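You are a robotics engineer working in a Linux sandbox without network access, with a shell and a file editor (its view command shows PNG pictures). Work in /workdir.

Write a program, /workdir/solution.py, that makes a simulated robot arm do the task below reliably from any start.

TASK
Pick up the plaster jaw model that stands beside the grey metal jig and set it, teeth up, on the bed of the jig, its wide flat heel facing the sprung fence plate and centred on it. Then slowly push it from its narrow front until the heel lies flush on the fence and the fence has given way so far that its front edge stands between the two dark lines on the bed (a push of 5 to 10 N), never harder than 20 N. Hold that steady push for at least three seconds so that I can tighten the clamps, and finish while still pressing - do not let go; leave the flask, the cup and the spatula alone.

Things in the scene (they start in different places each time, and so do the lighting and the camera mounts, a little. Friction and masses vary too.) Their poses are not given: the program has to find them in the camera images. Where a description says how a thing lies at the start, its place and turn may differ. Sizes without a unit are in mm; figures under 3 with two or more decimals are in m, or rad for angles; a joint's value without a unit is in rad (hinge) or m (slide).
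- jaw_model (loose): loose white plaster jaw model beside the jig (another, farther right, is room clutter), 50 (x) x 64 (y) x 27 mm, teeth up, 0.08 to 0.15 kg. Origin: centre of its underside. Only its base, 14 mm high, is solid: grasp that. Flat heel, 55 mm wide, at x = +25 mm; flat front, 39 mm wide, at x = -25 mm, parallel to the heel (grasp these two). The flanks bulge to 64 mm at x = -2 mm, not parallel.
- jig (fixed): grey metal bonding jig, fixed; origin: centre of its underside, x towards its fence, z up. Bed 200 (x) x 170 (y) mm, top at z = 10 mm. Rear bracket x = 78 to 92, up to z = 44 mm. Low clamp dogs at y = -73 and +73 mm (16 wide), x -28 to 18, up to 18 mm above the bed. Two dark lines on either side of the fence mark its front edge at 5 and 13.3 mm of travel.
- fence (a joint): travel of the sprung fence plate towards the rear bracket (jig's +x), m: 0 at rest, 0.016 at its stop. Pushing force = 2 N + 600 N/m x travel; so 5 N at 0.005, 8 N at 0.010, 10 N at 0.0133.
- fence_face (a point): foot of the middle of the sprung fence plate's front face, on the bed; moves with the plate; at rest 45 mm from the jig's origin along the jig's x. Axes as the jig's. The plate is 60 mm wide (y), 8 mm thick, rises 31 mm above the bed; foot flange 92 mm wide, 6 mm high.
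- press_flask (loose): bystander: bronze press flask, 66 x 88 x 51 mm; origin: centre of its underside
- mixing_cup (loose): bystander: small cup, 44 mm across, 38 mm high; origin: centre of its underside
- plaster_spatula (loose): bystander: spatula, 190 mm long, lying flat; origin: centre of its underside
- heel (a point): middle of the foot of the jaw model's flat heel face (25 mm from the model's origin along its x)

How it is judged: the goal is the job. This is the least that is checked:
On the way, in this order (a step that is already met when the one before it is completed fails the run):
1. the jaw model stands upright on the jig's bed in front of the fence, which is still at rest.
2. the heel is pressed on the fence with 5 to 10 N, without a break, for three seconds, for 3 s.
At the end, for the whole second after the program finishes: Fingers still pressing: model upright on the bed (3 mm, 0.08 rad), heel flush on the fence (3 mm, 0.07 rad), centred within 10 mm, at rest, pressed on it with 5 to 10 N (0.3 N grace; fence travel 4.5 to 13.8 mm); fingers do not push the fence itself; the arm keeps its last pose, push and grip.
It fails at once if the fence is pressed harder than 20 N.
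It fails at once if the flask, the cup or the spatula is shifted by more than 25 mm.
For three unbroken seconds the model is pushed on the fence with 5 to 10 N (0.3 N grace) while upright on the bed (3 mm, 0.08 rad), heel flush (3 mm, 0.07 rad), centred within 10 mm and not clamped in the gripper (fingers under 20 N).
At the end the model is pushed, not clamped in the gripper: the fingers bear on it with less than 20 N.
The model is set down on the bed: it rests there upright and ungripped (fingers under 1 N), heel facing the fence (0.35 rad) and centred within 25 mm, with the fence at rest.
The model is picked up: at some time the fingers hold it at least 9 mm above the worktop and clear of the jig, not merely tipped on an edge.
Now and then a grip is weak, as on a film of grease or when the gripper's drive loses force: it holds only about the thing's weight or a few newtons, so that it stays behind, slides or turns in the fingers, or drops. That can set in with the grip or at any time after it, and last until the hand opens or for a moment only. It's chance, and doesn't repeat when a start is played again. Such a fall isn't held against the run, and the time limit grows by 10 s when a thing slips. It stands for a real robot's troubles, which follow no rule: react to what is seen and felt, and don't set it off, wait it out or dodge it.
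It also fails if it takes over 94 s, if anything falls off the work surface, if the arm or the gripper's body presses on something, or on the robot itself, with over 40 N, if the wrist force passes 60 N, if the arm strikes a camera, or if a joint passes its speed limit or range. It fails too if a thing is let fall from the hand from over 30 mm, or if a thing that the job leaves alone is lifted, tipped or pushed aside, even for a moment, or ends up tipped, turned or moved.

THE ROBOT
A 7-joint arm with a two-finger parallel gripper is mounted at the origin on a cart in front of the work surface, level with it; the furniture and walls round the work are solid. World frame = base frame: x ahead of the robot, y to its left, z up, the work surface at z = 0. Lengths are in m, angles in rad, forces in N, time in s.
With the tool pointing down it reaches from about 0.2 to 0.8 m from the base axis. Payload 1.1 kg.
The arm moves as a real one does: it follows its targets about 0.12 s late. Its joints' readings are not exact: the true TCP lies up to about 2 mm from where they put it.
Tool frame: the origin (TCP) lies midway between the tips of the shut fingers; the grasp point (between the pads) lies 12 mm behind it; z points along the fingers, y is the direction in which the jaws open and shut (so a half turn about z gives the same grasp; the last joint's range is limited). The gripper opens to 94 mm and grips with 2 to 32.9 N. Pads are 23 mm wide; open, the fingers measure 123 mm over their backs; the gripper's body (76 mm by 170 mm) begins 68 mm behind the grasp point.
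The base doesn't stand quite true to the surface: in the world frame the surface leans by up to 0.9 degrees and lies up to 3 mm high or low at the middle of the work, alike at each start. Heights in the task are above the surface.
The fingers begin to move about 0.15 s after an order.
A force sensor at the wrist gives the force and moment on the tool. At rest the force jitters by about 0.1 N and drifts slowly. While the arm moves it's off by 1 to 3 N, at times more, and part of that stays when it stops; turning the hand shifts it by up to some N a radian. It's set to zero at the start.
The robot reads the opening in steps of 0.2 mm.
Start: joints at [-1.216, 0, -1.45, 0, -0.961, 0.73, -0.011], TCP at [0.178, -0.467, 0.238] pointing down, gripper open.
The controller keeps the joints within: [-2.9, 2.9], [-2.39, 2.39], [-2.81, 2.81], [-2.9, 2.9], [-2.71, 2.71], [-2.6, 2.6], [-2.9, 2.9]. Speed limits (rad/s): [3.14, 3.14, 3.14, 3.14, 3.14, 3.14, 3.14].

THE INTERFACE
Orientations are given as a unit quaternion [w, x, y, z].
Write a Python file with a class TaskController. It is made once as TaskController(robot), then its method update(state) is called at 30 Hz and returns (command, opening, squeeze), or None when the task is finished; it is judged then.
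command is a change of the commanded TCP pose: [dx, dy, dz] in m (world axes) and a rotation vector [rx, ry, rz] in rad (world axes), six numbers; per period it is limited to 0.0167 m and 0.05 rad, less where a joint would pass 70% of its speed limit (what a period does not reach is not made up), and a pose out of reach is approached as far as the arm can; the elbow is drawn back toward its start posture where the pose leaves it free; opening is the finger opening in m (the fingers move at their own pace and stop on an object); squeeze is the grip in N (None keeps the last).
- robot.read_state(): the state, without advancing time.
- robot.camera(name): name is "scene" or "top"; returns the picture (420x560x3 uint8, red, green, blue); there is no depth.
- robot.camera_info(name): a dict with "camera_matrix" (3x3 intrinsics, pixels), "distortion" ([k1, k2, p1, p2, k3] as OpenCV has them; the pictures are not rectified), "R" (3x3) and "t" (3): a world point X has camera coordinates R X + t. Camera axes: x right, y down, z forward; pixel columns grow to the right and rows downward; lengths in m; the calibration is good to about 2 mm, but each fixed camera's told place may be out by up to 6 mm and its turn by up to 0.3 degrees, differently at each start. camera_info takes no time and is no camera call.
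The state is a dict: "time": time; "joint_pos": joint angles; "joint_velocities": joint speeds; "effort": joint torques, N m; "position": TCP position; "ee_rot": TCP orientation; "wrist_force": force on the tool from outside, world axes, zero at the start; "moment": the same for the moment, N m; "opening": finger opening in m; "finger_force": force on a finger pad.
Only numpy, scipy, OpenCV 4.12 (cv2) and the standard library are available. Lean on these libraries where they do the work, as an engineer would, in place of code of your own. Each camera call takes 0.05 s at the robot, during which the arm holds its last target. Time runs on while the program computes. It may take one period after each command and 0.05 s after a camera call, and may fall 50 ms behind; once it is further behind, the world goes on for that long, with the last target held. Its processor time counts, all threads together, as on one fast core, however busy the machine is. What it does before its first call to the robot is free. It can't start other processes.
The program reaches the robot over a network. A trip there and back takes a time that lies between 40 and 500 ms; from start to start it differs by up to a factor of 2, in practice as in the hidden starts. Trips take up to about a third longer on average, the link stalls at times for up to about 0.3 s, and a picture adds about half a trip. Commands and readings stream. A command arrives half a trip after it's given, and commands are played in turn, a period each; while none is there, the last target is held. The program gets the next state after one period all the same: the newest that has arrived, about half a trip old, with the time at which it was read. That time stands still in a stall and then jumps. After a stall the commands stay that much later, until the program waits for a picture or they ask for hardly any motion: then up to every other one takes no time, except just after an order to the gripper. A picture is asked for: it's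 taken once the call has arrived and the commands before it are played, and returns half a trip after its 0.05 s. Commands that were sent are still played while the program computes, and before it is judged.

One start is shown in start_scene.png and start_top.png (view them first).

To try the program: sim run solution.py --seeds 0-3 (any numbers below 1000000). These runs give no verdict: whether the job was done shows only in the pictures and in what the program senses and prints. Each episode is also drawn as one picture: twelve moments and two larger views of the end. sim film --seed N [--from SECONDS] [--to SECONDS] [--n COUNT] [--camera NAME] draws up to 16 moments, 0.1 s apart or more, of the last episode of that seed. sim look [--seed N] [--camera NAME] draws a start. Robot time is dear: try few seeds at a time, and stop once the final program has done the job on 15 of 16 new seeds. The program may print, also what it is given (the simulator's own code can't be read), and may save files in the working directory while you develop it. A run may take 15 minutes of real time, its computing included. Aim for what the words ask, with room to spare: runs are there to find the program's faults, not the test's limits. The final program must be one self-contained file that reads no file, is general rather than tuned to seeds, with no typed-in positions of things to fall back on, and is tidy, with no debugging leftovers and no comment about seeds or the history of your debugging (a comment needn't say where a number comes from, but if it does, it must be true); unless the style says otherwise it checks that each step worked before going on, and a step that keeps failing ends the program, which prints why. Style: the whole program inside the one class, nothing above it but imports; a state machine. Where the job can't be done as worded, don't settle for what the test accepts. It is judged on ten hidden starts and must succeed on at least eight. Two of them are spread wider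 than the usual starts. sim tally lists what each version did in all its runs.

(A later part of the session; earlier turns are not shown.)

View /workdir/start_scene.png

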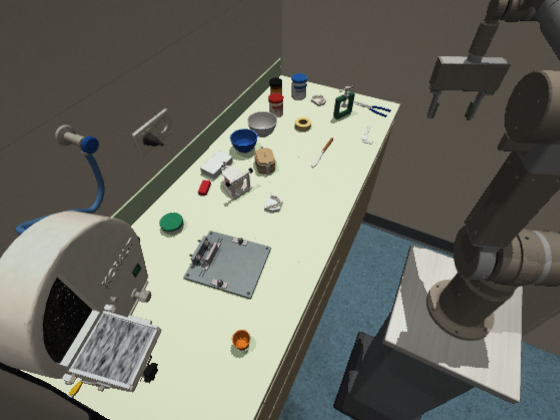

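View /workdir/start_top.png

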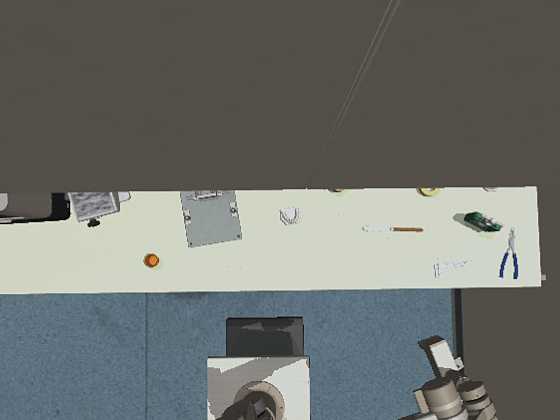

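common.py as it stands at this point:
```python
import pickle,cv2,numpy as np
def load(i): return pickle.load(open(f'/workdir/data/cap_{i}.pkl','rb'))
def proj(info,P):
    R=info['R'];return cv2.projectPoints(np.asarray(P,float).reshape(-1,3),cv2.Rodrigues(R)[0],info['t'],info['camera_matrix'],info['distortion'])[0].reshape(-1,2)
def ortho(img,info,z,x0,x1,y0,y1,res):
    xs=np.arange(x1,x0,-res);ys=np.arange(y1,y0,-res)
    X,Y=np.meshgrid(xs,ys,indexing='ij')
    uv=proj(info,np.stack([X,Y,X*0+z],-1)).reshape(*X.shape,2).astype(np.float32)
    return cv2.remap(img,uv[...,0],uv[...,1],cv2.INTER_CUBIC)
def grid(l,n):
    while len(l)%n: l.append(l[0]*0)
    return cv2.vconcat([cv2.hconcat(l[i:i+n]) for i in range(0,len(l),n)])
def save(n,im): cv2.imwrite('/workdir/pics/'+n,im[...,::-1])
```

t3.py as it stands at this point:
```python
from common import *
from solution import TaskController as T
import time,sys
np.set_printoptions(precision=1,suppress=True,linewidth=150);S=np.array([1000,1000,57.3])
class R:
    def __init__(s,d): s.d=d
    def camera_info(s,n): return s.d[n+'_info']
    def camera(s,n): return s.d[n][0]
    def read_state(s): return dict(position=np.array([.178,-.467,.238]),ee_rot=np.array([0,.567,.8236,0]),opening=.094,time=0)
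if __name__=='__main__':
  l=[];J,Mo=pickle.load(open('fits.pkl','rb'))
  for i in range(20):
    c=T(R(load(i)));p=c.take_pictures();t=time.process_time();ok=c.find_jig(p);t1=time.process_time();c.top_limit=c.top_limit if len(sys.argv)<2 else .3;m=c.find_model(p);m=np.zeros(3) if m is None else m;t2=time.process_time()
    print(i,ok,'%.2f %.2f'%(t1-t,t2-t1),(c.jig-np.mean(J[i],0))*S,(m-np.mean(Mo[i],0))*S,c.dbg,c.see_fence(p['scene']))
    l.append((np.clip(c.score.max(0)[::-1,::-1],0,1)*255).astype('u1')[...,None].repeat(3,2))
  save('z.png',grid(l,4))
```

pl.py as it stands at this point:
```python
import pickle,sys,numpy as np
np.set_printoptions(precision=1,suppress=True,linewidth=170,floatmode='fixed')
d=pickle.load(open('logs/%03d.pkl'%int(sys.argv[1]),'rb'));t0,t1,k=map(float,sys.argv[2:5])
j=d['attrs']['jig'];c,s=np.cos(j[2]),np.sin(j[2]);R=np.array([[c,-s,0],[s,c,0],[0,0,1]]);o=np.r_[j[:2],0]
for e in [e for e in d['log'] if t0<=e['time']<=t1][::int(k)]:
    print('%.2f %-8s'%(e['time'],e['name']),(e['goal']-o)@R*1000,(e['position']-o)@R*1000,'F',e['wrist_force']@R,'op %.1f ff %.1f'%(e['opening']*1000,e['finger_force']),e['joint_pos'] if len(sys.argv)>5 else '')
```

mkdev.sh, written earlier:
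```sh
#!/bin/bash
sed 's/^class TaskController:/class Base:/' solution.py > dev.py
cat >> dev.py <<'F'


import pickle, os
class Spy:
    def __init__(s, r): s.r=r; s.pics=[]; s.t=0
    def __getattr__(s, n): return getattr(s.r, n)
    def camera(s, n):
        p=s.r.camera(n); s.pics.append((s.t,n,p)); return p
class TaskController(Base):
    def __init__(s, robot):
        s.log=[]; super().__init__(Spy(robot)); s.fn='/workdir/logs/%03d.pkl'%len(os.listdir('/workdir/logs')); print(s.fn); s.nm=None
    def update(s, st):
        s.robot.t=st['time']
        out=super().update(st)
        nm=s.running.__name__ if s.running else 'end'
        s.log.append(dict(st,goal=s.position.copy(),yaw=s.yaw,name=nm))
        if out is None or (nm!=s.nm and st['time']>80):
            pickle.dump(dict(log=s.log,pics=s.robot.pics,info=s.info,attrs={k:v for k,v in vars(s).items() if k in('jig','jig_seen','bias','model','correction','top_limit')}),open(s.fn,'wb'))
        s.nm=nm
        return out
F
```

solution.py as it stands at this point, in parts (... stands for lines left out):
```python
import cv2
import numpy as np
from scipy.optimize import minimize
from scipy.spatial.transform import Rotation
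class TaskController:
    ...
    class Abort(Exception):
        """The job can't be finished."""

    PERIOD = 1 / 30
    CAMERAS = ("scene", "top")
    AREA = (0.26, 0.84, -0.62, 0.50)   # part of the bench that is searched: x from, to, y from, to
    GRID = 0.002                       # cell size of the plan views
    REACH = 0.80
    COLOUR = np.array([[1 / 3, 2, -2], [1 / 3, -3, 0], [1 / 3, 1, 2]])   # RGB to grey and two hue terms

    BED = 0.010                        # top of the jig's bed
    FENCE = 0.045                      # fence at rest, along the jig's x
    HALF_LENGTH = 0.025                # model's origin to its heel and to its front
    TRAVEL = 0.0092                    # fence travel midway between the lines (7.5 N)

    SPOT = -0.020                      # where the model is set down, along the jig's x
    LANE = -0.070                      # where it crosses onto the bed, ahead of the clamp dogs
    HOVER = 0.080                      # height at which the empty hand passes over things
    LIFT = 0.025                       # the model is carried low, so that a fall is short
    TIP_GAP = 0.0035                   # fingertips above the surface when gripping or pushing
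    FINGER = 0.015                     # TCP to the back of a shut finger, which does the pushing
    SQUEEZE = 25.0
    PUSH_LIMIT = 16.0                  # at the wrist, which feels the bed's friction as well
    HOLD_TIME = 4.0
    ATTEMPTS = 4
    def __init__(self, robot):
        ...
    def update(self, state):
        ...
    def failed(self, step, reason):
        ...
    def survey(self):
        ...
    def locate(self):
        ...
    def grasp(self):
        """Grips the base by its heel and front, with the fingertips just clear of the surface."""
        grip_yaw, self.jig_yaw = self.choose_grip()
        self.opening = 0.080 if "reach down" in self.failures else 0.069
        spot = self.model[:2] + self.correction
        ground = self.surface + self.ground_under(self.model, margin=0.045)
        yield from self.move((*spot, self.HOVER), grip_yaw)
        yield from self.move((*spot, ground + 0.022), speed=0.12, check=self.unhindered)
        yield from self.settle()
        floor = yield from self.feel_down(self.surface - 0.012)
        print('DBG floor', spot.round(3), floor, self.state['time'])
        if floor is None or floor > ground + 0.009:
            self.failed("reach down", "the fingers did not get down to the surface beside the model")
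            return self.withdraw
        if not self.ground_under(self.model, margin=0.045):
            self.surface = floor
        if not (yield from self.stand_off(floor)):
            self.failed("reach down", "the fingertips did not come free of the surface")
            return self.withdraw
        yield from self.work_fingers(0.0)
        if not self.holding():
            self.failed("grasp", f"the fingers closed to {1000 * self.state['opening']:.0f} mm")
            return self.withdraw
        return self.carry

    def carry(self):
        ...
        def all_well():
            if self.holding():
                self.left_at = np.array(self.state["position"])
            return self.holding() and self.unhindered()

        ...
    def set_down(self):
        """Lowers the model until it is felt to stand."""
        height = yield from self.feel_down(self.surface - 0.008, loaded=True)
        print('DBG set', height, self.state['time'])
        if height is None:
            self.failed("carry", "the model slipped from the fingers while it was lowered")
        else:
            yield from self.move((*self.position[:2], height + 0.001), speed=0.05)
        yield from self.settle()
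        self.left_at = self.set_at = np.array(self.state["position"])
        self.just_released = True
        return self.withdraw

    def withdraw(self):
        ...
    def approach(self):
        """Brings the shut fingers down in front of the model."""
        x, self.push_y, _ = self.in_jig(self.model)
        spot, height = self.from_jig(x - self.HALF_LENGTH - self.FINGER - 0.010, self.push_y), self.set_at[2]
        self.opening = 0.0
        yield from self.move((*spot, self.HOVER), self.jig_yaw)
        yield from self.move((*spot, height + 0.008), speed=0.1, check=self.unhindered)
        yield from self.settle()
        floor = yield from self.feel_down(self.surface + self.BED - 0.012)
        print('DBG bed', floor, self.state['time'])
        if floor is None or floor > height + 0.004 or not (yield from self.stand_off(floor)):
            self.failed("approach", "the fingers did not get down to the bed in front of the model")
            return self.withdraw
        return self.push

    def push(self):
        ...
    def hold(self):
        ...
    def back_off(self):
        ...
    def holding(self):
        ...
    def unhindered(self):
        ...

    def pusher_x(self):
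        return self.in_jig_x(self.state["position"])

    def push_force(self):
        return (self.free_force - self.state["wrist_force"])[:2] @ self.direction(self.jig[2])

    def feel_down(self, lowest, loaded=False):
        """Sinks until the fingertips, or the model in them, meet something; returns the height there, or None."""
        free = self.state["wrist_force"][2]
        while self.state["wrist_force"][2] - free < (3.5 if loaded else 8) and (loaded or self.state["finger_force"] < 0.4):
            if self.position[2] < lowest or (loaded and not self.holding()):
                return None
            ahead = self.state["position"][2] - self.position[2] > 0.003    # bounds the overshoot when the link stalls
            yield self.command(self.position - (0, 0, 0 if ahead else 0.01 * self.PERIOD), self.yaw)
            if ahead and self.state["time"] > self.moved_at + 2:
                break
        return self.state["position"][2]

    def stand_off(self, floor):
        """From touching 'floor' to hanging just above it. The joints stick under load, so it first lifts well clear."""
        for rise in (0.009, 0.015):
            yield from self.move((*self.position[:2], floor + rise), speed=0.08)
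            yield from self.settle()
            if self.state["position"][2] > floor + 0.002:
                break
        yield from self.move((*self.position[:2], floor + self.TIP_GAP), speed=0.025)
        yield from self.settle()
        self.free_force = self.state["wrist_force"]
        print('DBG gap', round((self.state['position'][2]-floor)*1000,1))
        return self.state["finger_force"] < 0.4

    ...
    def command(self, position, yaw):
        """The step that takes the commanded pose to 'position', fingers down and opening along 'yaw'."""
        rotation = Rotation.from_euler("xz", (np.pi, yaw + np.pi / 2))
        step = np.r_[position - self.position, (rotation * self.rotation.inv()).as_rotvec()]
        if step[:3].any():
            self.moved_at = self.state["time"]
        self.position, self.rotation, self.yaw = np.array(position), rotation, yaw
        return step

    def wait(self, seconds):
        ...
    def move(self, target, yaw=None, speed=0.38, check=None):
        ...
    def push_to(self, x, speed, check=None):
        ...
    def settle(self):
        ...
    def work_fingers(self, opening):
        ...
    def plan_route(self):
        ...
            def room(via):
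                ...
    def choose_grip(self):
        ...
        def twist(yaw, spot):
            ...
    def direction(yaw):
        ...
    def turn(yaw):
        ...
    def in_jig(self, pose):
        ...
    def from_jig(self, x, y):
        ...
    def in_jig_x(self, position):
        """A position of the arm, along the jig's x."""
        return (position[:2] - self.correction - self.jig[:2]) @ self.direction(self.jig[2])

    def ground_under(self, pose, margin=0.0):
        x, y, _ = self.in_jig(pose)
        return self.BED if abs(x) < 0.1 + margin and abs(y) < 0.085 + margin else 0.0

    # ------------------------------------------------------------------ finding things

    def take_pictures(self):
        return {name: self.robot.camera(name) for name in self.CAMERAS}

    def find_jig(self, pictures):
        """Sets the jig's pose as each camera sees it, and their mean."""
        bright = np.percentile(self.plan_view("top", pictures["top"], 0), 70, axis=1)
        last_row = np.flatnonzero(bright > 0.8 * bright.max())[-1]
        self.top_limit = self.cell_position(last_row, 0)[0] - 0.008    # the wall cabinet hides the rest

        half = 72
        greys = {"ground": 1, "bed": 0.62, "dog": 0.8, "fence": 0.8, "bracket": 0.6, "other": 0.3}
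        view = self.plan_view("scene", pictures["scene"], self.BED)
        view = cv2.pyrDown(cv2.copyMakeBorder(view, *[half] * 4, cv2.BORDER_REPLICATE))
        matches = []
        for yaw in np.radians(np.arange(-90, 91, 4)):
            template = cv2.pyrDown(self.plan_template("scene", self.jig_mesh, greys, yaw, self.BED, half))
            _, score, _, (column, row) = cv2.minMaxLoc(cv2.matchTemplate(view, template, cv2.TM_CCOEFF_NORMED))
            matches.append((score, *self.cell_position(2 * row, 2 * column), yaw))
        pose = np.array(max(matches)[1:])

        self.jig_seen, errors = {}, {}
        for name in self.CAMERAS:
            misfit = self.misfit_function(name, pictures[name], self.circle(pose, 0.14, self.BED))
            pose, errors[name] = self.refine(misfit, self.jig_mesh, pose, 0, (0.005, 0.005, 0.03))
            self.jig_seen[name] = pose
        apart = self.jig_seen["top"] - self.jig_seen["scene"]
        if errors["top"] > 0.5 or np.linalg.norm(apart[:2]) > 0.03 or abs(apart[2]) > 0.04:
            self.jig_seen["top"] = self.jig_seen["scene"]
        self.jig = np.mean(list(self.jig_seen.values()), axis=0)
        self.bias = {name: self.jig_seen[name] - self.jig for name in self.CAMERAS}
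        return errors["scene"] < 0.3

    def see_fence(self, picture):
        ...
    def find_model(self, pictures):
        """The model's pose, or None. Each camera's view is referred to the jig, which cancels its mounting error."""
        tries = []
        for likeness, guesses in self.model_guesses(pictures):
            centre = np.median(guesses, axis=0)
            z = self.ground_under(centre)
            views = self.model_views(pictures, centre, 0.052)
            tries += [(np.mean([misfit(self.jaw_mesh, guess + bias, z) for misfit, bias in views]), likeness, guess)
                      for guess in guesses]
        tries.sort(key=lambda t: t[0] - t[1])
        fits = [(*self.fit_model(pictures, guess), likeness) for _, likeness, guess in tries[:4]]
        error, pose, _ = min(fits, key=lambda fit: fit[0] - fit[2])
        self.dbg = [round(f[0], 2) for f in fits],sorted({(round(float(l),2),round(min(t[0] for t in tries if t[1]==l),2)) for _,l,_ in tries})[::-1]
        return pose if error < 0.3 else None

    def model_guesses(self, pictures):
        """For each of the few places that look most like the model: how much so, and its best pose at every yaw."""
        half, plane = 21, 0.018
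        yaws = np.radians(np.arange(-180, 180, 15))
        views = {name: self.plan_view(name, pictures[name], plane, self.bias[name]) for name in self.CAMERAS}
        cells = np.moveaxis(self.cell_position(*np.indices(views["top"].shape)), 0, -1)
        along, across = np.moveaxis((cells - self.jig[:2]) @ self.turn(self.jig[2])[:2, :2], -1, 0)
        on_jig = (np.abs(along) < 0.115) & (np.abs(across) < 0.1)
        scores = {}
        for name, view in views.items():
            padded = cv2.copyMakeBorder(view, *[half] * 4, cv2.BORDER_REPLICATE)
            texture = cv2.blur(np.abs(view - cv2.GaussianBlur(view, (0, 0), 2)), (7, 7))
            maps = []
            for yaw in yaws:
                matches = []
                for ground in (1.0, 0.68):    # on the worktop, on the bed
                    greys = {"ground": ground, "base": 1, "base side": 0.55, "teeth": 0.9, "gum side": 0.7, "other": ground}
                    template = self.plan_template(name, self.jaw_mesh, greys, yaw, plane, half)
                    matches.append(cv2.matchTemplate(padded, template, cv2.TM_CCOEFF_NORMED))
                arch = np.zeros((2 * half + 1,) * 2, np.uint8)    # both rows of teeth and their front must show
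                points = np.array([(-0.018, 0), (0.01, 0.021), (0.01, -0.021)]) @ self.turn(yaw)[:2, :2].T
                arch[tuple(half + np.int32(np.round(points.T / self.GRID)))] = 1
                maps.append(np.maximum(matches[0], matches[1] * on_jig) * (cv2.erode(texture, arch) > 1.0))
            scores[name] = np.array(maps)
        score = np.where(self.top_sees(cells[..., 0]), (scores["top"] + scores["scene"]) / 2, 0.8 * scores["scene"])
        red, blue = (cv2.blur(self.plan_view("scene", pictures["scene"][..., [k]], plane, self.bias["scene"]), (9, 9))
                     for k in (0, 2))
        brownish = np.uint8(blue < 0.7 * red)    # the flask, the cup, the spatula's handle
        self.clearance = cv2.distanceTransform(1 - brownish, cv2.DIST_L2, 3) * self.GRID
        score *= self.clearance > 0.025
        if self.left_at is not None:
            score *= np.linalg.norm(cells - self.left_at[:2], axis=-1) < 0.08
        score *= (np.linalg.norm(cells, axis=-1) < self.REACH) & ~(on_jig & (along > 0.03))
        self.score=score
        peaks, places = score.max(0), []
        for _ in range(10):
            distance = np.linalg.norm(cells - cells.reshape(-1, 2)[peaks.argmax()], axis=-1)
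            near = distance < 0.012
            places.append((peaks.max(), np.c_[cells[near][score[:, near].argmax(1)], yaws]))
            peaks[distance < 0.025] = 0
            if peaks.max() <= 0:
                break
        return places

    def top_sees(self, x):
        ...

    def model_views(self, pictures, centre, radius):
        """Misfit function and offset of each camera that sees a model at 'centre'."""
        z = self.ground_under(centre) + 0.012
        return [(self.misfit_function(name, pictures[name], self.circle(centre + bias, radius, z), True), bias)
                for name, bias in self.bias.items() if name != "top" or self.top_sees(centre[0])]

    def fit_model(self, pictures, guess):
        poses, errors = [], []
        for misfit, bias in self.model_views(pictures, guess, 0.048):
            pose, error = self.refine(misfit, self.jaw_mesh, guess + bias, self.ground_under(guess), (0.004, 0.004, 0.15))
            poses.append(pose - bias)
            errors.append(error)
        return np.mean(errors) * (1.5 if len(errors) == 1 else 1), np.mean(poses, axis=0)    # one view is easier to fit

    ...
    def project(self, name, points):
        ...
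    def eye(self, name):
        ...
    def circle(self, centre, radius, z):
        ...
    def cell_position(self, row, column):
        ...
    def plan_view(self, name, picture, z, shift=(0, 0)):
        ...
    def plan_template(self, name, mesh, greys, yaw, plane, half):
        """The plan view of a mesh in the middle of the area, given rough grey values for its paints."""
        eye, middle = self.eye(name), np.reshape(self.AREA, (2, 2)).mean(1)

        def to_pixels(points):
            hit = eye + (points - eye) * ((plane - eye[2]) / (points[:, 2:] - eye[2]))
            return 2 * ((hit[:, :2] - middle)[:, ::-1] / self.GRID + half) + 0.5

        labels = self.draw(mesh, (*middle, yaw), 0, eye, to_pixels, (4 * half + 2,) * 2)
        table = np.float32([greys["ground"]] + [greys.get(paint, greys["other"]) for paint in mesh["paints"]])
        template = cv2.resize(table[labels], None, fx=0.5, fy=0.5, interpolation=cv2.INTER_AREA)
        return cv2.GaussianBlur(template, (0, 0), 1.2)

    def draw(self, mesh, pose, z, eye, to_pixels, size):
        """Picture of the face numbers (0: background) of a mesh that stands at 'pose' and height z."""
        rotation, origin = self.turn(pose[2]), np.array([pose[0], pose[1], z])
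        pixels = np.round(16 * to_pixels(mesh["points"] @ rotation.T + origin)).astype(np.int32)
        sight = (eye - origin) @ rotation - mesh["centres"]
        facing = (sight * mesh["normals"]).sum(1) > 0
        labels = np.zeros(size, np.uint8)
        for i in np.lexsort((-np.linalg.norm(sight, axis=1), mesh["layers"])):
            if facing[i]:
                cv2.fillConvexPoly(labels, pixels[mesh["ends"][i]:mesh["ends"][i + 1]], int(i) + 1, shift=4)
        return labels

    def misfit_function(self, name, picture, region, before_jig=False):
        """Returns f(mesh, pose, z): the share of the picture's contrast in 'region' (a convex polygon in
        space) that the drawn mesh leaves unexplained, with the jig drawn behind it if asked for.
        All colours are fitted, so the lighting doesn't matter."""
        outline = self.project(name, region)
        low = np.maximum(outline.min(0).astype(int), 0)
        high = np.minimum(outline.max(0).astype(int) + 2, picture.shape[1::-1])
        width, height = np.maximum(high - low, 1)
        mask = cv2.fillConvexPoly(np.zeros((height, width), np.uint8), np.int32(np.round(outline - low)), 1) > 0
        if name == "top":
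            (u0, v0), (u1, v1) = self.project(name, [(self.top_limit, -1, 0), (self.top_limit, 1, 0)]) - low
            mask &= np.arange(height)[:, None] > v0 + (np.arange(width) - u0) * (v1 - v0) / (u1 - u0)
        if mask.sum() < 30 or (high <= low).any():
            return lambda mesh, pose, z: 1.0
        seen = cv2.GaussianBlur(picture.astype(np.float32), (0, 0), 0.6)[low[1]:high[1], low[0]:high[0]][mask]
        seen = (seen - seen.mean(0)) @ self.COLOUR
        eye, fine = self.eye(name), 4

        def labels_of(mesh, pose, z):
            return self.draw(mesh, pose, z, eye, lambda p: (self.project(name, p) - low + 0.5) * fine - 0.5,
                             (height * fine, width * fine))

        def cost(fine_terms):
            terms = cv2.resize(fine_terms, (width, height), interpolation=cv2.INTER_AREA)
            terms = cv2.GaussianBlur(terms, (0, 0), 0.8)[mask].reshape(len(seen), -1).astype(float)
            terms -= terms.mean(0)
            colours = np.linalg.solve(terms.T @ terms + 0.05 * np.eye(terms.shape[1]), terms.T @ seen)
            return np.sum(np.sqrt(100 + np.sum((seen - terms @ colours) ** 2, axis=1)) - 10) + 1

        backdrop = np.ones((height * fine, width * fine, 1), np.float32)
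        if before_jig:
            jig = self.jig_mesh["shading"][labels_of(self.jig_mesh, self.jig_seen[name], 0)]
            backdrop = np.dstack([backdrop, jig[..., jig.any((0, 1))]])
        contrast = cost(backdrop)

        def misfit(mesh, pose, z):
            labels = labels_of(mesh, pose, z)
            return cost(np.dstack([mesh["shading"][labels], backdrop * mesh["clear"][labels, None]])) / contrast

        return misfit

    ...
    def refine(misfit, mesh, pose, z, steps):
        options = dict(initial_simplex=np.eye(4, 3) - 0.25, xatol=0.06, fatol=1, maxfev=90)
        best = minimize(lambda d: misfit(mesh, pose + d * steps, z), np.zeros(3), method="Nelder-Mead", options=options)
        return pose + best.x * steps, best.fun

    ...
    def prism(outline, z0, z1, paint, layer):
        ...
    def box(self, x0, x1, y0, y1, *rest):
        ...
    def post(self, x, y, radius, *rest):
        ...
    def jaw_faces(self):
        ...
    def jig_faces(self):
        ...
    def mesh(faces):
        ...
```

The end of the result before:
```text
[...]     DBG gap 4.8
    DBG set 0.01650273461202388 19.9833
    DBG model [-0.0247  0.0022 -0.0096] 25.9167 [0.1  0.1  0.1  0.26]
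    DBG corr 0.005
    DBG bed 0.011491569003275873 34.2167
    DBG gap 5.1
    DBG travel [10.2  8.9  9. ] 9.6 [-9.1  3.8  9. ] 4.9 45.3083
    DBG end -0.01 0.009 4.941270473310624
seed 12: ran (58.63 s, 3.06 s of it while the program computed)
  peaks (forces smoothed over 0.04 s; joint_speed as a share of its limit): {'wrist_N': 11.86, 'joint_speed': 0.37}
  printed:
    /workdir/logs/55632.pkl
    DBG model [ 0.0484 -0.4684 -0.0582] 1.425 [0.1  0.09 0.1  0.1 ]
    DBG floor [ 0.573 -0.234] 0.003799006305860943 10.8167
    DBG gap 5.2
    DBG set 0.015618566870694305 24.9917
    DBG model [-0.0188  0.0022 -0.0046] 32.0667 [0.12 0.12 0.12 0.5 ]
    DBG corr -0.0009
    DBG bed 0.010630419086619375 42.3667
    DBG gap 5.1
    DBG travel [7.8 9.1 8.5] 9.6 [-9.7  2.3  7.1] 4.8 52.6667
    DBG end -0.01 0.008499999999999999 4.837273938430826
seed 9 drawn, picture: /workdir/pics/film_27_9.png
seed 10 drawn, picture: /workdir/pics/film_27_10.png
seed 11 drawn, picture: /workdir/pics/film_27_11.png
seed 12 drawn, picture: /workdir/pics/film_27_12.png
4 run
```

```bash
cd /workdir; cat > ends.py <<'E'
from common import *
import sys
l=[]
for n in sys.argv[1:]:
    d=pickle.load(open('logs/%s.pkl'%n,'rb'));sc=[p for t,c,p in d['pics'] if c=='scene'];I=d['info']['scene']
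    j=d['attrs']['jig_seen']['scene'];c,s=np.cos(j[2]),np.sin(j[2])
    X,Y=np.meshgrid(np.linspace(.1,-.04,380),np.linspace(.09,-.05,380),indexing='ij')
    uv=proj(I,np.stack([j[0]+c*X-s*Y,j[1]+s*X+c*Y,X*0+.012],-1)).reshape(380,380,2).astype('f4')
    a=cv2.remap(sc[-1],uv[...,0],uv[...,1],cv2.INTER_CUBIC);a=(255*(a/255.)**.75).astype('u1');cv2.putText(a,n,(5,20),0,.6,(255,0,0))
    k=max(i for i,(t,c,p) in enumerate(d['pics']) if c=='top')
    df=np.clip(128+2*(d['pics'][k-1][2].astype(int)-sc[0]),0,255).astype('u1')[100:390,130:420]
    l+=[a,cv2.resize(df,(380,380))]
save('z.png',grid(l,4))
E
python3 ends.py 22179 15763 87880 55632
```

View /workdir/pics/z.png

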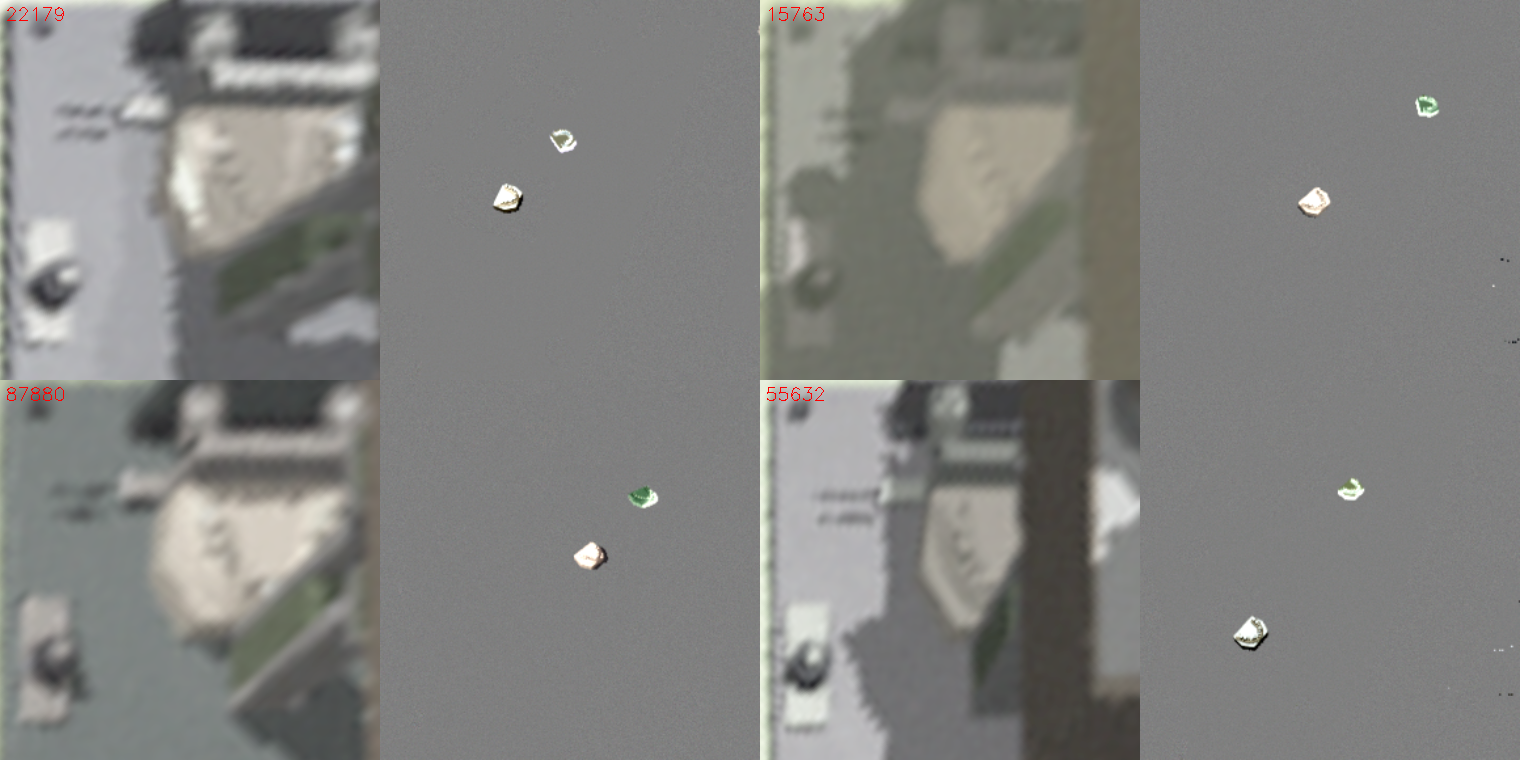

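```bash
cd /workdir; cat > mkdrop.sh <<'E'
#!/bin/bash
./mkdev.sh; sed 's/^class TaskController(Base):/class Dev(Base):/' dev.py > drop.py
cat >> drop.py <<F
class TaskController(Dev):
    n=0
    def update(s, st):
        out=super().update(st)
        if out and s.nm=='carry' and s.n==0 and s.in_jig(np.r_[s.position[:2],0])[1]>$1: s.n=1; print('INJECT',st['time'])
        if 0<s.n<15 and out:
            s.n+=1; return out[0],0.0535,out[2]
        return out
F
E
chmod +x mkdrop.sh; ./mkdrop.sh -0.108; sim run drop.py --seeds 4-5
```

```text
seed 4: ran (29.62 s, 4.7 s of it while the program computed)
  peaks (forces smoothed over 0.04 s; joint_speed as a share of its limit): {'wrist_N': 9.55, 'joint_speed': 0.39}
  printed:
    /workdir/logs/81993.pkl
    DBG model [ 0.003  -0.2747  0.0461] 1.4917 [0.17 0.17 0.17 0.16]
    DBG floor [ 0.491 -0.252] 0.003493916920868114 10.35
    DBG gap 4.9
    INJECT 16.2083
    17.8 s, carry: the model slipped from the fingers; trying again
    21.4 s, locate: no upright jaw model was found; trying again
    23.3 s, locate: no upright jaw model was found; trying again
    25.0 s, locate: no upright jaw model was found; trying again
    Stopped: 'locate' failed 4 times, last because no upright jaw model was found
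seed 5: ran (80.18 s, 4.24 s of it while the program computed)
  peaks (forces smoothed over 0.04 s; joint_speed as a share of its limit): {'wrist_N': 13.13, 'joint_speed': 0.51}
  printed:
    /workdir/logs/55317.pkl
    DBG model [-0.049  -0.4666 -0.9512] 1.5083 [0.14 0.14 0.15 0.14]
    DBG floor [ 0.439 -0.267] 0.0032177557603827282 10.7083
    DBG gap 5.1
    INJECT 18.0833
    20.0 s, carry: the model slipped from the fingers; trying again
    DBG model [-0.0656 -0.1021 -0.0286] 24.1333 [0.24 0.24 0.55 0.24]
    DBG floor [0.469 0.097] 0.0012245329818109038 37.1167
    DBG gap 5.1
    DBG set 0.014961654143651118 47.8083
    DBG model [-0.0169  0.0044  0.0052] 54.4417 [0.11 0.11 0.39 0.11]
    DBG corr -0.0021
    DBG bed 0.010534322669960594 64.1667
    DBG gap 5.1
    DBG travel [7.7 8.9 9. ] 9.3 [-9.2  1.   7.2] 4.6 74.2417
    DBG end -0.01 0.009 4.651701041020715
seed 4 drawn, picture: /workdir/pics/film_29_4.png
seed 5 drawn, picture: /workdir/pics/film_29_5.png
2 run
```

```bash
cd /workdir; cat > t4.py <<'E'
from t3 import *
l=[]
for n in sys.argv[1:]:
    d=pickle.load(open('logs/%s.pkl'%n,'rb'));P=d['pics']
    D={c+'_info':d['info'][c] for c in d['info']};D.update(scene=[P[0][2]],top=[P[1][2]])
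    c=T(R(D));c.find_jig(c.take_pictures())
    e=[e for e in d['log'] if e['name']=='carry' and abs(e['opening']-.05)<.004 and e['time']<P[4][0]][-1];c.left_at=e['position']
    p=dict(scene=P[4][2],top=P[5][2]);m=c.find_model(p);print(c.in_jig(np.r_[c.left_at[:2],0]),m if m is None else np.array(c.in_jig(m))*S,c.dbg)
    g=c.from_jig(-.07,-.1)
    for k in p:
        u,v=proj(c.info[k],[*g,.01])[0].astype(int);l.append(cv2.resize(p[k][v-30:v+30,u-30:u+30],None,fx=8,fy=8,interpolation=cv2.INTER_CUBIC))
save('z.png',grid(l,4))
E
python3 t4.py 81993 55317; python3 pl.py 81993 15.8 18 2
```

View /workdir/pics/z.png

```text
(np.float64(-0.07167829446055625), np.float64(-0.02846063533849657), np.float64(0.25319798029338436)) None ([np.float64(0.31), np.float64(0.32), np.float64(0.31), np.float64(0.31)], [(0.49, np.float64(0.68)), (0.44, np.float64(1.69)), (0.37, np.float64(0.51)), (0.33, np.float64(0.7)), (0.27, np.float64(0.9)), (0.23, np.float64(0.82)), (0.12, np.float64(1.58)), (0.11, np.float64(0.86)), (0.09, np.float64(2.96)), (0.09, np.float64(0.77))])
(np.float64(-0.06964726623538636), np.float64(-0.027797909168982782), np.float64(0.1276906538872873)) [ -65.6 -102.1   -1.6] ([np.float64(0.24), np.float64(0.24), np.float64(0.55), np.float64(0.24)], [(0.44, np.float64(0.83)), (0.43, np.float64(1.48)), (0.39, np.float64(0.5)), (0.29, np.float64(0.82)), (0.28, np.float64(0.85)), (0.23, np.float64(0.95)), (0.19, np.float64(0.64)), (0.04, np.float64(0.96))])
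15.82 carry    [ -69.9 -135.2   32.0] [ -49.7 -173.8   33.5] F [-0.4  0.2 -1.9] op 49.6 ff 25.0 
15.92 carry    [ -70.0 -134.7   32.0] [ -56.0 -161.7   33.5] F [ 0.1 -0.1 -1.7] op 49.6 ff 25.0 
15.97 carry    [ -70.0 -132.4   32.0] [ -59.5 -155.0   33.5] F [-0.3  0.2 -1.4] op 49.6 ff 25.0 
15.98 carry    [ -70.0 -127.8   32.0] [ -60.0 -154.1   33.5] F [-0.3 -0.2 -1.6] op 49.6 ff 25.0 
16.11 carry    [ -70.0 -121.1   32.0] [ -65.8 -143.0   33.2] F [-0.1  0.2 -1.6] op 49.6 ff 25.0 
16.17 carry    [ -70.0 -112.7   32.0] [ -67.6 -139.5   33.1] F [-0.5  0.4 -1.2] op 49.6 ff 25.0 
16.23 carry    [ -70.0 -102.8   32.0] [ -68.9 -137.1   33.0] F [-0.5  0.5 -1.3] op 49.6 ff 25.0 
16.32 carry    [-70.0 -91.9  32.0] [ -69.6 -135.5   32.9] F [-0.1 -0.1 -1.4] op 49.6 ff 25.0 
16.38 carry    [-70.0 -80.4  32.0] [ -69.7 -134.9   32.9] F [-0.3 -0.3 -1.4] op 49.6 ff 25.0 
16.44 carry    [-70.0 -68.8  32.0] [ -69.8 -132.9   32.8] F [-0.1 -0.4 -1.2] op 49.6 ff 25.0 
16.52 carry    [-70.0 -57.5  32.0] [ -70.1 -128.1   32.8] F [-0.0 -0.6 -1.2] op 49.6 ff 25.0 
16.57 carry    [-70.0 -47.1  32.0] [ -70.4 -123.5   32.9] F [ 0.4 -1.3 -1.5] op 49.6 ff 25.0 
16.64 carry    [-70.0 -37.9  32.0] [ -71.0 -114.5   32.9] F [ 1.1 -1.1 -1.4] op 49.6 ff 25.0 
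16.72 carry    [-70.0 -30.3  32.0] [ -72.1 -103.5   32.9] F [ 0.5 -0.2 -0.6] op 51.0 ff 0.0 
16.77 carry    [-70.0 -24.7  32.0] [-73.3 -94.3  32.7] F [-0.3 -0.0  0.1] op 52.7 ff 0.0 
16.85 carry    [-70.0 -21.2  32.0] [-73.5 -81.6  32.7] F [-0.5  0.5  0.4] op 53.3 ff 0.0 
16.90 carry    [-70.0 -20.0  32.0] [-73.3 -73.0  32.8] F [-0.1  0.4  0.8] op 53.5 ff 0.0 
16.98 carry    [-68.1 -19.2  32.0] [-73.3 -60.4  32.8] F [ 0.1 -0.2  0.0] op 53.5 ff 0.0 
17.05 carry    [-62.7 -17.1  32.0] [-73.3 -48.7  32.8] F [0.5 0.9 0.5] op 53.5 ff 0.0 
17.11 carry    [-54.6 -13.8  32.0] [-73.1 -40.5  32.9] F [-0.3  0.1 -0.3] op 53.5 ff 0.0 
17.18 carry    [-45.0 -10.0  32.0] [-72.1 -31.6  33.0] F [-0.1  0.9  0.2] op 51.9 ff 0.0 
17.25 carry    [-40.1  -8.0  32.0] [-71.4 -25.8  33.0] F [0.3 0.1 0.2] op 42.3 ff 0.0 
17.31 carry    [-40.1  -8.0  32.0] [-70.9 -22.5  32.9] F [-0.3  0.6  0.3] op 31.4 ff 0.0 
17.38 carry    [-40.1  -8.0  32.0] [-70.4 -20.6  32.8] F [-0.5  0.2  0.3] op 16.5 ff 0.0 
17.44 carry    [-40.1  -8.0  32.0] [-68.5 -19.7  32.9] F [-0.6 -0.0 -0.1] op 5.7 ff 0.0 
17.51 carry    [-40.1  -8.0  32.0] [-63.2 -17.8  33.1] F [-0.7  0.4  0.3] op 1.4 ff 0.0 
17.58 carry    [-40.1  -8.0  32.0] [-54.0 -14.4  33.2] F [-0.4  0.4  0.1] op 0.4 ff 0.0 
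17.65 carry    [-40.1  -8.0  32.0] [-45.0 -11.0  33.0] F [ 1.2 -0.0  0.2] op 0.4 ff 0.0 
17.72 carry    [-40.1  -8.0  32.0] [-40.4  -9.2  32.4] F [0.9 0.8 0.0] op 0.4 ff 0.0 
17.76 carry    [-40.1  -8.0  32.0] [-40.0  -8.9  32.1] F [0.3 0.3 0.0] op 0.4 ff 0.0 
17.84 withdraw [-40.1  -8.0  33.8] [-40.3  -8.9  32.1] F [-0.3  0.1  0.0] op 0.4 ff 0.0 
17.88 withdraw [-40.1  -8.0  39.0] [-40.3  -8.9  32.0] F [-0.3  0.1 -0.0] op 0.4 ff 0.0 
17.96 withdraw [-40.1  -8.0  46.8] [-40.3  -8.9  32.1] F [-0.0  0.3 -0.0] op 0.4 ff 0.0
```

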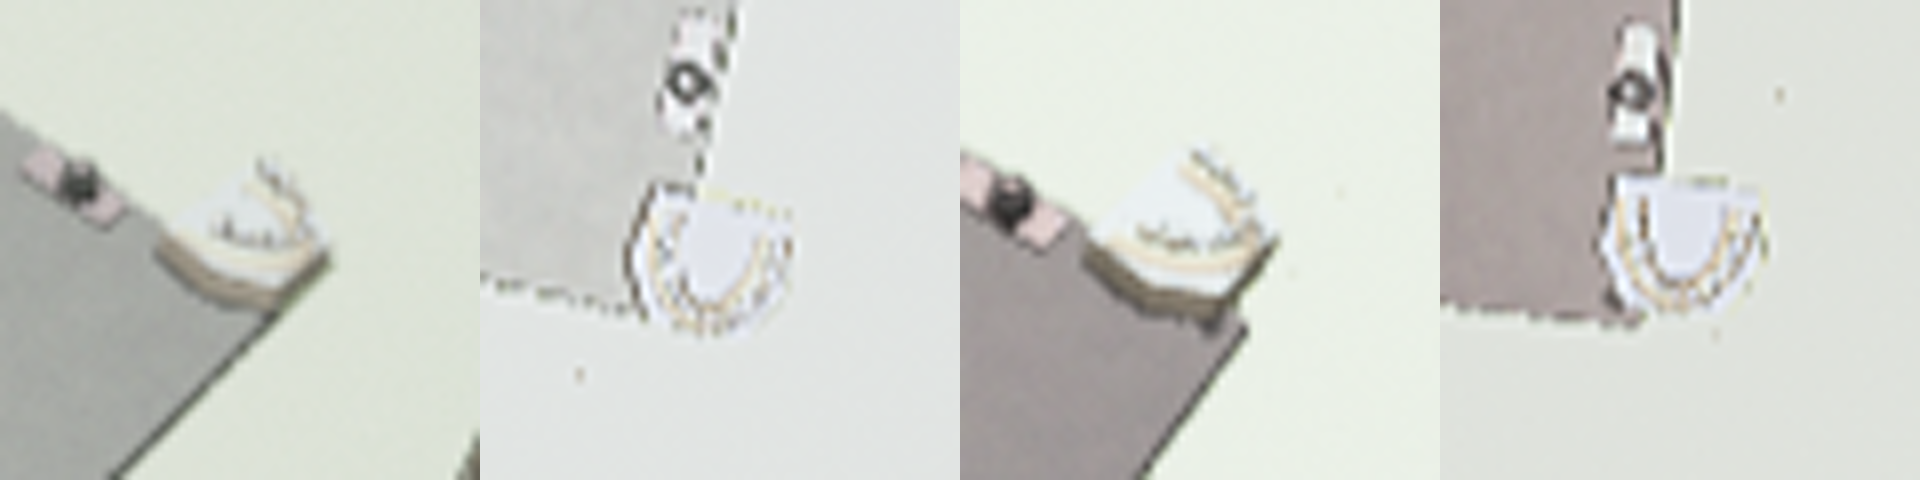

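```bash
cd /workdir; python3 - <<'E'
s=open('solution.py').read()
def rep(a,b):
    global s
    assert s.count(a)>=1,a
    s=s.replace(a,b)
def between(a,b,new):
    global s
    i=s.index(a);j=s.index(b,i);s=s[:i]+new+s[j:]
rep("    BED = 0.010 ","    FLAT = (0.0, np.eye(3))            # a stance: height of the origin, and lean\n\n    BED = 0.010 ")
rep("two hue terms\n\n    FLAT","two hue terms\n    FLAT")
rep('''    # ------------------------------------------------------------------ finding things
''','''    def stances(self, pose):
        """The ways the model may stand at 'pose': on the bed, leaning on its edge, on the worktop."""
        x, y, _ = self.in_jig(pose)
        beyond = np.abs((x, y)) - (0.1, 0.085)
        gap, radius, stances = beyond.max(), 0.031, []
        if gap < 0.005:
            stances.append((self.BED, np.eye(3)))
        if -0.005 < gap < radius + 0.005:
            outward = self.turn(self.jig[2]) @ (np.sign((x, y, 0)) * np.eye(3)[beyond.argmax()])
            lean = np.arctan(self.BED / (radius + gap))
            stances.append((radius * np.sin(lean), Rotation.from_rotvec(lean * np.cross((0, 0, 1), outward)).as_matrix()))
        if gap > radius - 0.008:
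            stances.append(self.FLAT)
        return stances

    # ------------------------------------------------------------------ finding things
''')
between("        tries = []\n","    def model_guesses(",'''        tries = []
        for likeness, guesses in self.model_guesses(pictures):
            views = self.model_views(pictures, np.median(guesses, axis=0), 0.052)
            for guess in guesses:
                for stance in self.stances(guess):
                    error = np.mean([misfit(self.jaw_mesh, guess + bias, stance) for misfit, bias in views])
                    tries.append((error, likeness, guess, stance))
        tries.sort(key=lambda t: t[0] - t[1])
        fits = [(*self.fit_model(pictures, guess, stance), likeness) for _, likeness, guess, stance in tries[:5]]
        error, pose, _ = min(fits, key=lambda fit: fit[0] - fit[2])
        self.dbg = [round(f[0], 2) for f in fits],sorted({(round(float(l),2),round(min(t[0] for t in tries if t[1]==l),2)) for _,l,_,_ in tries})[::-1]
        return pose if error < (0.3 if self.left_at is None else 0.4) else None

''')
rep("def fit_model(self, pictures, guess):","def fit_model(self, pictures, guess, stance):")
rep("guess + bias, self.ground_under(guess), (0.004","guess + bias, stance, (0.004")
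rep("self.refine(misfit, self.jig_mesh, pose, 0,","self.refine(misfit, self.jig_mesh, pose, self.FLAT,")
rep("(*middle, yaw), 0, eye","(*middle, yaw), self.FLAT, eye")
rep("def draw(self, mesh, pose, z, eye","def draw(self, mesh, pose, stance, eye")
rep("of a mesh that stands at 'pose' and height z.","of a mesh.")
rep("rotation, origin = self.turn(pose[2]), np.array([pose[0], pose[1], z])","rotation, origin = stance[1] @ self.turn(pose[2]), np.array([pose[0], pose[1], stance[0]])")
rep("mesh, pose, z","mesh, pose, stance")
rep("self.jig_seen[name], 0)]","self.jig_seen[name], self.FLAT)]")
rep("pose + d * steps, z)","pose + d * steps, stance)")
rep("axis=-1) < 0.08\n","axis=-1) < 0.1\n")
rep('''            if self.holding():
                self.left_at''','''            if self.holding() and self.state["finger_force"] > 0.4:
                self.left_at''')
between("    def feel_down(","    def stand_off(",'''    def feel_down(self, expected, lowest, loaded=False):
        """Sinks until the fingertips, or the model in them, meet something; returns the height there, or None.
        The target may lead the reading by only so much, which bounds the force however late the link is."""
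        free, moved = self.state["wrist_force"][2], self.state["time"]
        while self.state["wrist_force"][2] - free < (3.5 if loaded else 8) and (loaded or self.state["finger_force"] < 0.4):
            if self.position[2] < lowest or self.state["time"] > moved + 3 or (loaded and not self.holding()):
                return None
            lead, speed = (0.007, 0.02) if self.position[2] > expected + 0.003 else (0.0035, 0.008)
            if self.state["position"][2] - self.position[2] > lead:
                yield np.zeros(6)
            else:
                moved = self.state["time"]
                yield self.command(self.position - (0, 0, speed * self.PERIOD), self.yaw)
        return self.state["position"][2]

''')
rep('''        if step[:3].any():
            self.moved_at = self.state["time"]
''','')
rep("self.feel_down(self.surface - 0.012)","self.feel_down(self.surface + self.ground_under(self.model, margin=0.02), self.surface - 0.012)")
rep("self.feel_down(self.surface - 0.008, loaded=True)","self.feel_down(self.surface + self.BED + self.TIP_GAP, self.surface - 0.008, loaded=True)")
rep("self.feel_down(self.surface + self.BED - 0.012)","self.feel_down(self.surface + self.BED, self.surface + self.BED - 0.012)")
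rep("height + 0.008), speed=0.1","height + 0.005), speed=0.1")
open('solution.py','w').write(s)
E
sed -i 's/abs(e\[.opening.\]-.05)<.004/e["finger_force"]>1/' t4.py; export OMP_NUM_THREADS=1 OPENBLAS_NUM_THREADS=1; python3 t4.py 81993 55317 | sed 's/np.float64//g';  python3 t3.py | sed 's/np.float64//g;s/[()]//g' | cut -c1-90; ./mkdrop.sh -0.098; sim run drop.py --seeds 4
```

```text
((-0.07144719138651544), (-0.10978432261366133), (0.25319798029338436)) [-76.1 -93.8   1.1] ([(0.24), (0.23), (0.23), (0.26), (0.62)], [(0.49, (0.28)), (0.44, (1.69)), (0.43, (4.42)), (0.37, (0.43)), (0.33, (0.71)), (0.27, (0.9)), (0.23, (0.82)), (0.12, (1.54)), (0.11, (0.81)), (0.07, (0.76))])
((-0.06954552472228434), (-0.10584504588879143), (0.1276906538872873)) [-67.1 -96.1  -0.7] ([(0.19), (0.19), (0.19), (0.19), (0.53)], [(0.44, (0.71)), (0.43, (1.48)), (0.41, (3.54)), (0.39, (0.39)), (0.29, (0.79)), (0.28, (0.73)), (0.27, (0.61)), (0.23, (0.95)), (0.1, (0.77)), (0.09, (0.89))])
0 True 2.11 3.27 [-0.1 -0.1 -0. ] [0.4 0.1 0.3] [0.07, 0.07, 0.23, 0.07, 0.23], [0.71, 0.1
1 True 1.46 2.82 [-0.3 -0.1  0.1] [ 0.5 -0.2 -0.5] [0.09, 0.09, 0.09, 0.33, 0.33], [0.8, 0
2 True 1.57 3.13 [0.5 0.  0.1] [-0.5 -0.4  3.7] [0.11, 0.11, 0.11, 0.32, 0.31], [0.6, 0.21
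3 True 1.74 3.37 [ 0.1 -0.   0. ] [-0.  -0.2  0.5] [0.07, 0.07, 0.07, 0.07, 0.28], [0.78, 
4 True 1.46 3.15 [ 0.2  0.  -0. ] [-0.1  0.1  0.6] [0.17, 0.17, 0.17, 0.17, 0.54], [0.77, 
5 True 1.66 3.17 [ 0.1 -0.  -0.1] [-0.5  0.5  1.4] [0.14, 0.15, 0.14, 0.14, 0.44], [0.74, 
6 True 1.37 3.33 [0.1 0.  0.1] [ 0.6  0.3 -1. ] [0.12, 0.12, 0.12, 0.12, 0.12], [0.85, 0.2
7 True 1.81 3.65 [0.1 0.2 0.1] [-0.3  0.5 -0.9] [0.11, 0.11, 0.1, 0.11, 0.39], [0.88, 0.18
8 True 1.39 3.39 [-0.1  0.  -0. ] [-0.2  0.2  0.2] [0.16, 0.16, 0.16, 0.16, 0.49], [0.75, 
9 True 1.68 3.42 [-0.1  0.4  0.1] [0.8 0.  0.7] [0.12, 0.12, 0.12, 0.42, 0.12], [0.8, 0.22
10 True 1.62 3.16 [ 0.2  0.2 -0.1] [-0.7 -0.3  0.1] [0.08, 0.08, 0.08, 0.08, 0.31], [0.65,
11 True 1.73 2.96 [-0.1  0.2  0.1] [ 5.   4.8 -2.1] [0.12, 0.12, 0.12, 0.28, 0.12], [0.64,
12 True 1.75 3.44 [ 0.3 -0.1  0.1] [-0.2  0.1 -1.2] [0.1, 0.1, 0.1, 0.1, 0.38], [0.8, 0.15
13 True 1.93 3.32 [ 0.1 -0.1 -0.1] [ 0.  -0.1 -0.5] [0.07, 0.07, 0.07, 0.26, 0.26], [0.77,
14 True 1.36 2.62 [ 0.1 -0.  -0.1] [-1.2 -0.7  0.6] [0.08, 0.08, 0.08, 0.3, 0.31], [0.6, 0
15 True 1.30 2.85 [-0.  -0.1 -0. ] [-0.1 -0.  -0.5] [0.15, 0.15, 0.15, 0.15, 0.15], [0.84,
16 True 1.24 2.73 [0. 0. 0.] [0.4 0.1 0.1] [0.13, 0.13, 0.13, 0.13, 0.45], [0.77, 0.23, 0.
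17 True 1.44 2.61 [-0.  -0.2  0.1] [0.1 0.3 0.3] [0.09, 0.09, 0.09, 0.32, 0.33], [0.78, 0.
18 True 1.67 2.82 [0.2 0.1 0.1] [0.5 0.3 0.1] [0.08, 0.08, 0.08, 0.08, 0.28], [0.72, 0.11,
19 True 1.39 2.63 [-0.   0.  -0.2] [0.8 0.  0.6] [0.08, 0.08, 0.08, 0.08, 0.31], [0.8, 0.1
seed 4: ran (67.87 s, 4.3 s of it while the program computed)
  peaks (forces smoothed over 0.04 s; joint_speed as a share of its limit): {'wrist_N': 15.24, 'joint_speed': 0.39}
  printed:
    /workdir/logs/81993.pkl
    DBG model [ 0.0031 -0.2747  0.0429] 1.2333 [0.17 0.17 0.17 0.17 0.17]
    DBG floor [ 0.491 -0.252] 0.0035782349580124762 7.475
    DBG gap 5.1
    INJECT 13.4417
    14.9 s, carry: the model slipped from the fingers; trying again
    DBG model [-0.0782 -0.0925 -0.0896] 18.5417 [0.23 0.23 0.39 0.39 0.39]
    DBG floor [ 0.458 -0.055] 0.0021813729886315386 28.4917
    DBG gap 5.1
    DBG set 0.016344464906638892 36.825
    DBG model [-0.0226  0.0001  0.0078] 43.0833 [0.18 0.18 0.18 0.55 0.18]
    DBG corr 0.0031
    DBG bed 0.011633762934333892 51.175
    DBG gap 5.1
    DBG travel [ 8.5  9.2 10. ] 10.5 [-9.8  4.2  9.5] 5.3 61.9667
    DBG end -0.0 0.01 5.360700467354036
seed 4 drawn, picture: /workdir/pics/film_30_4.png
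1 run
```

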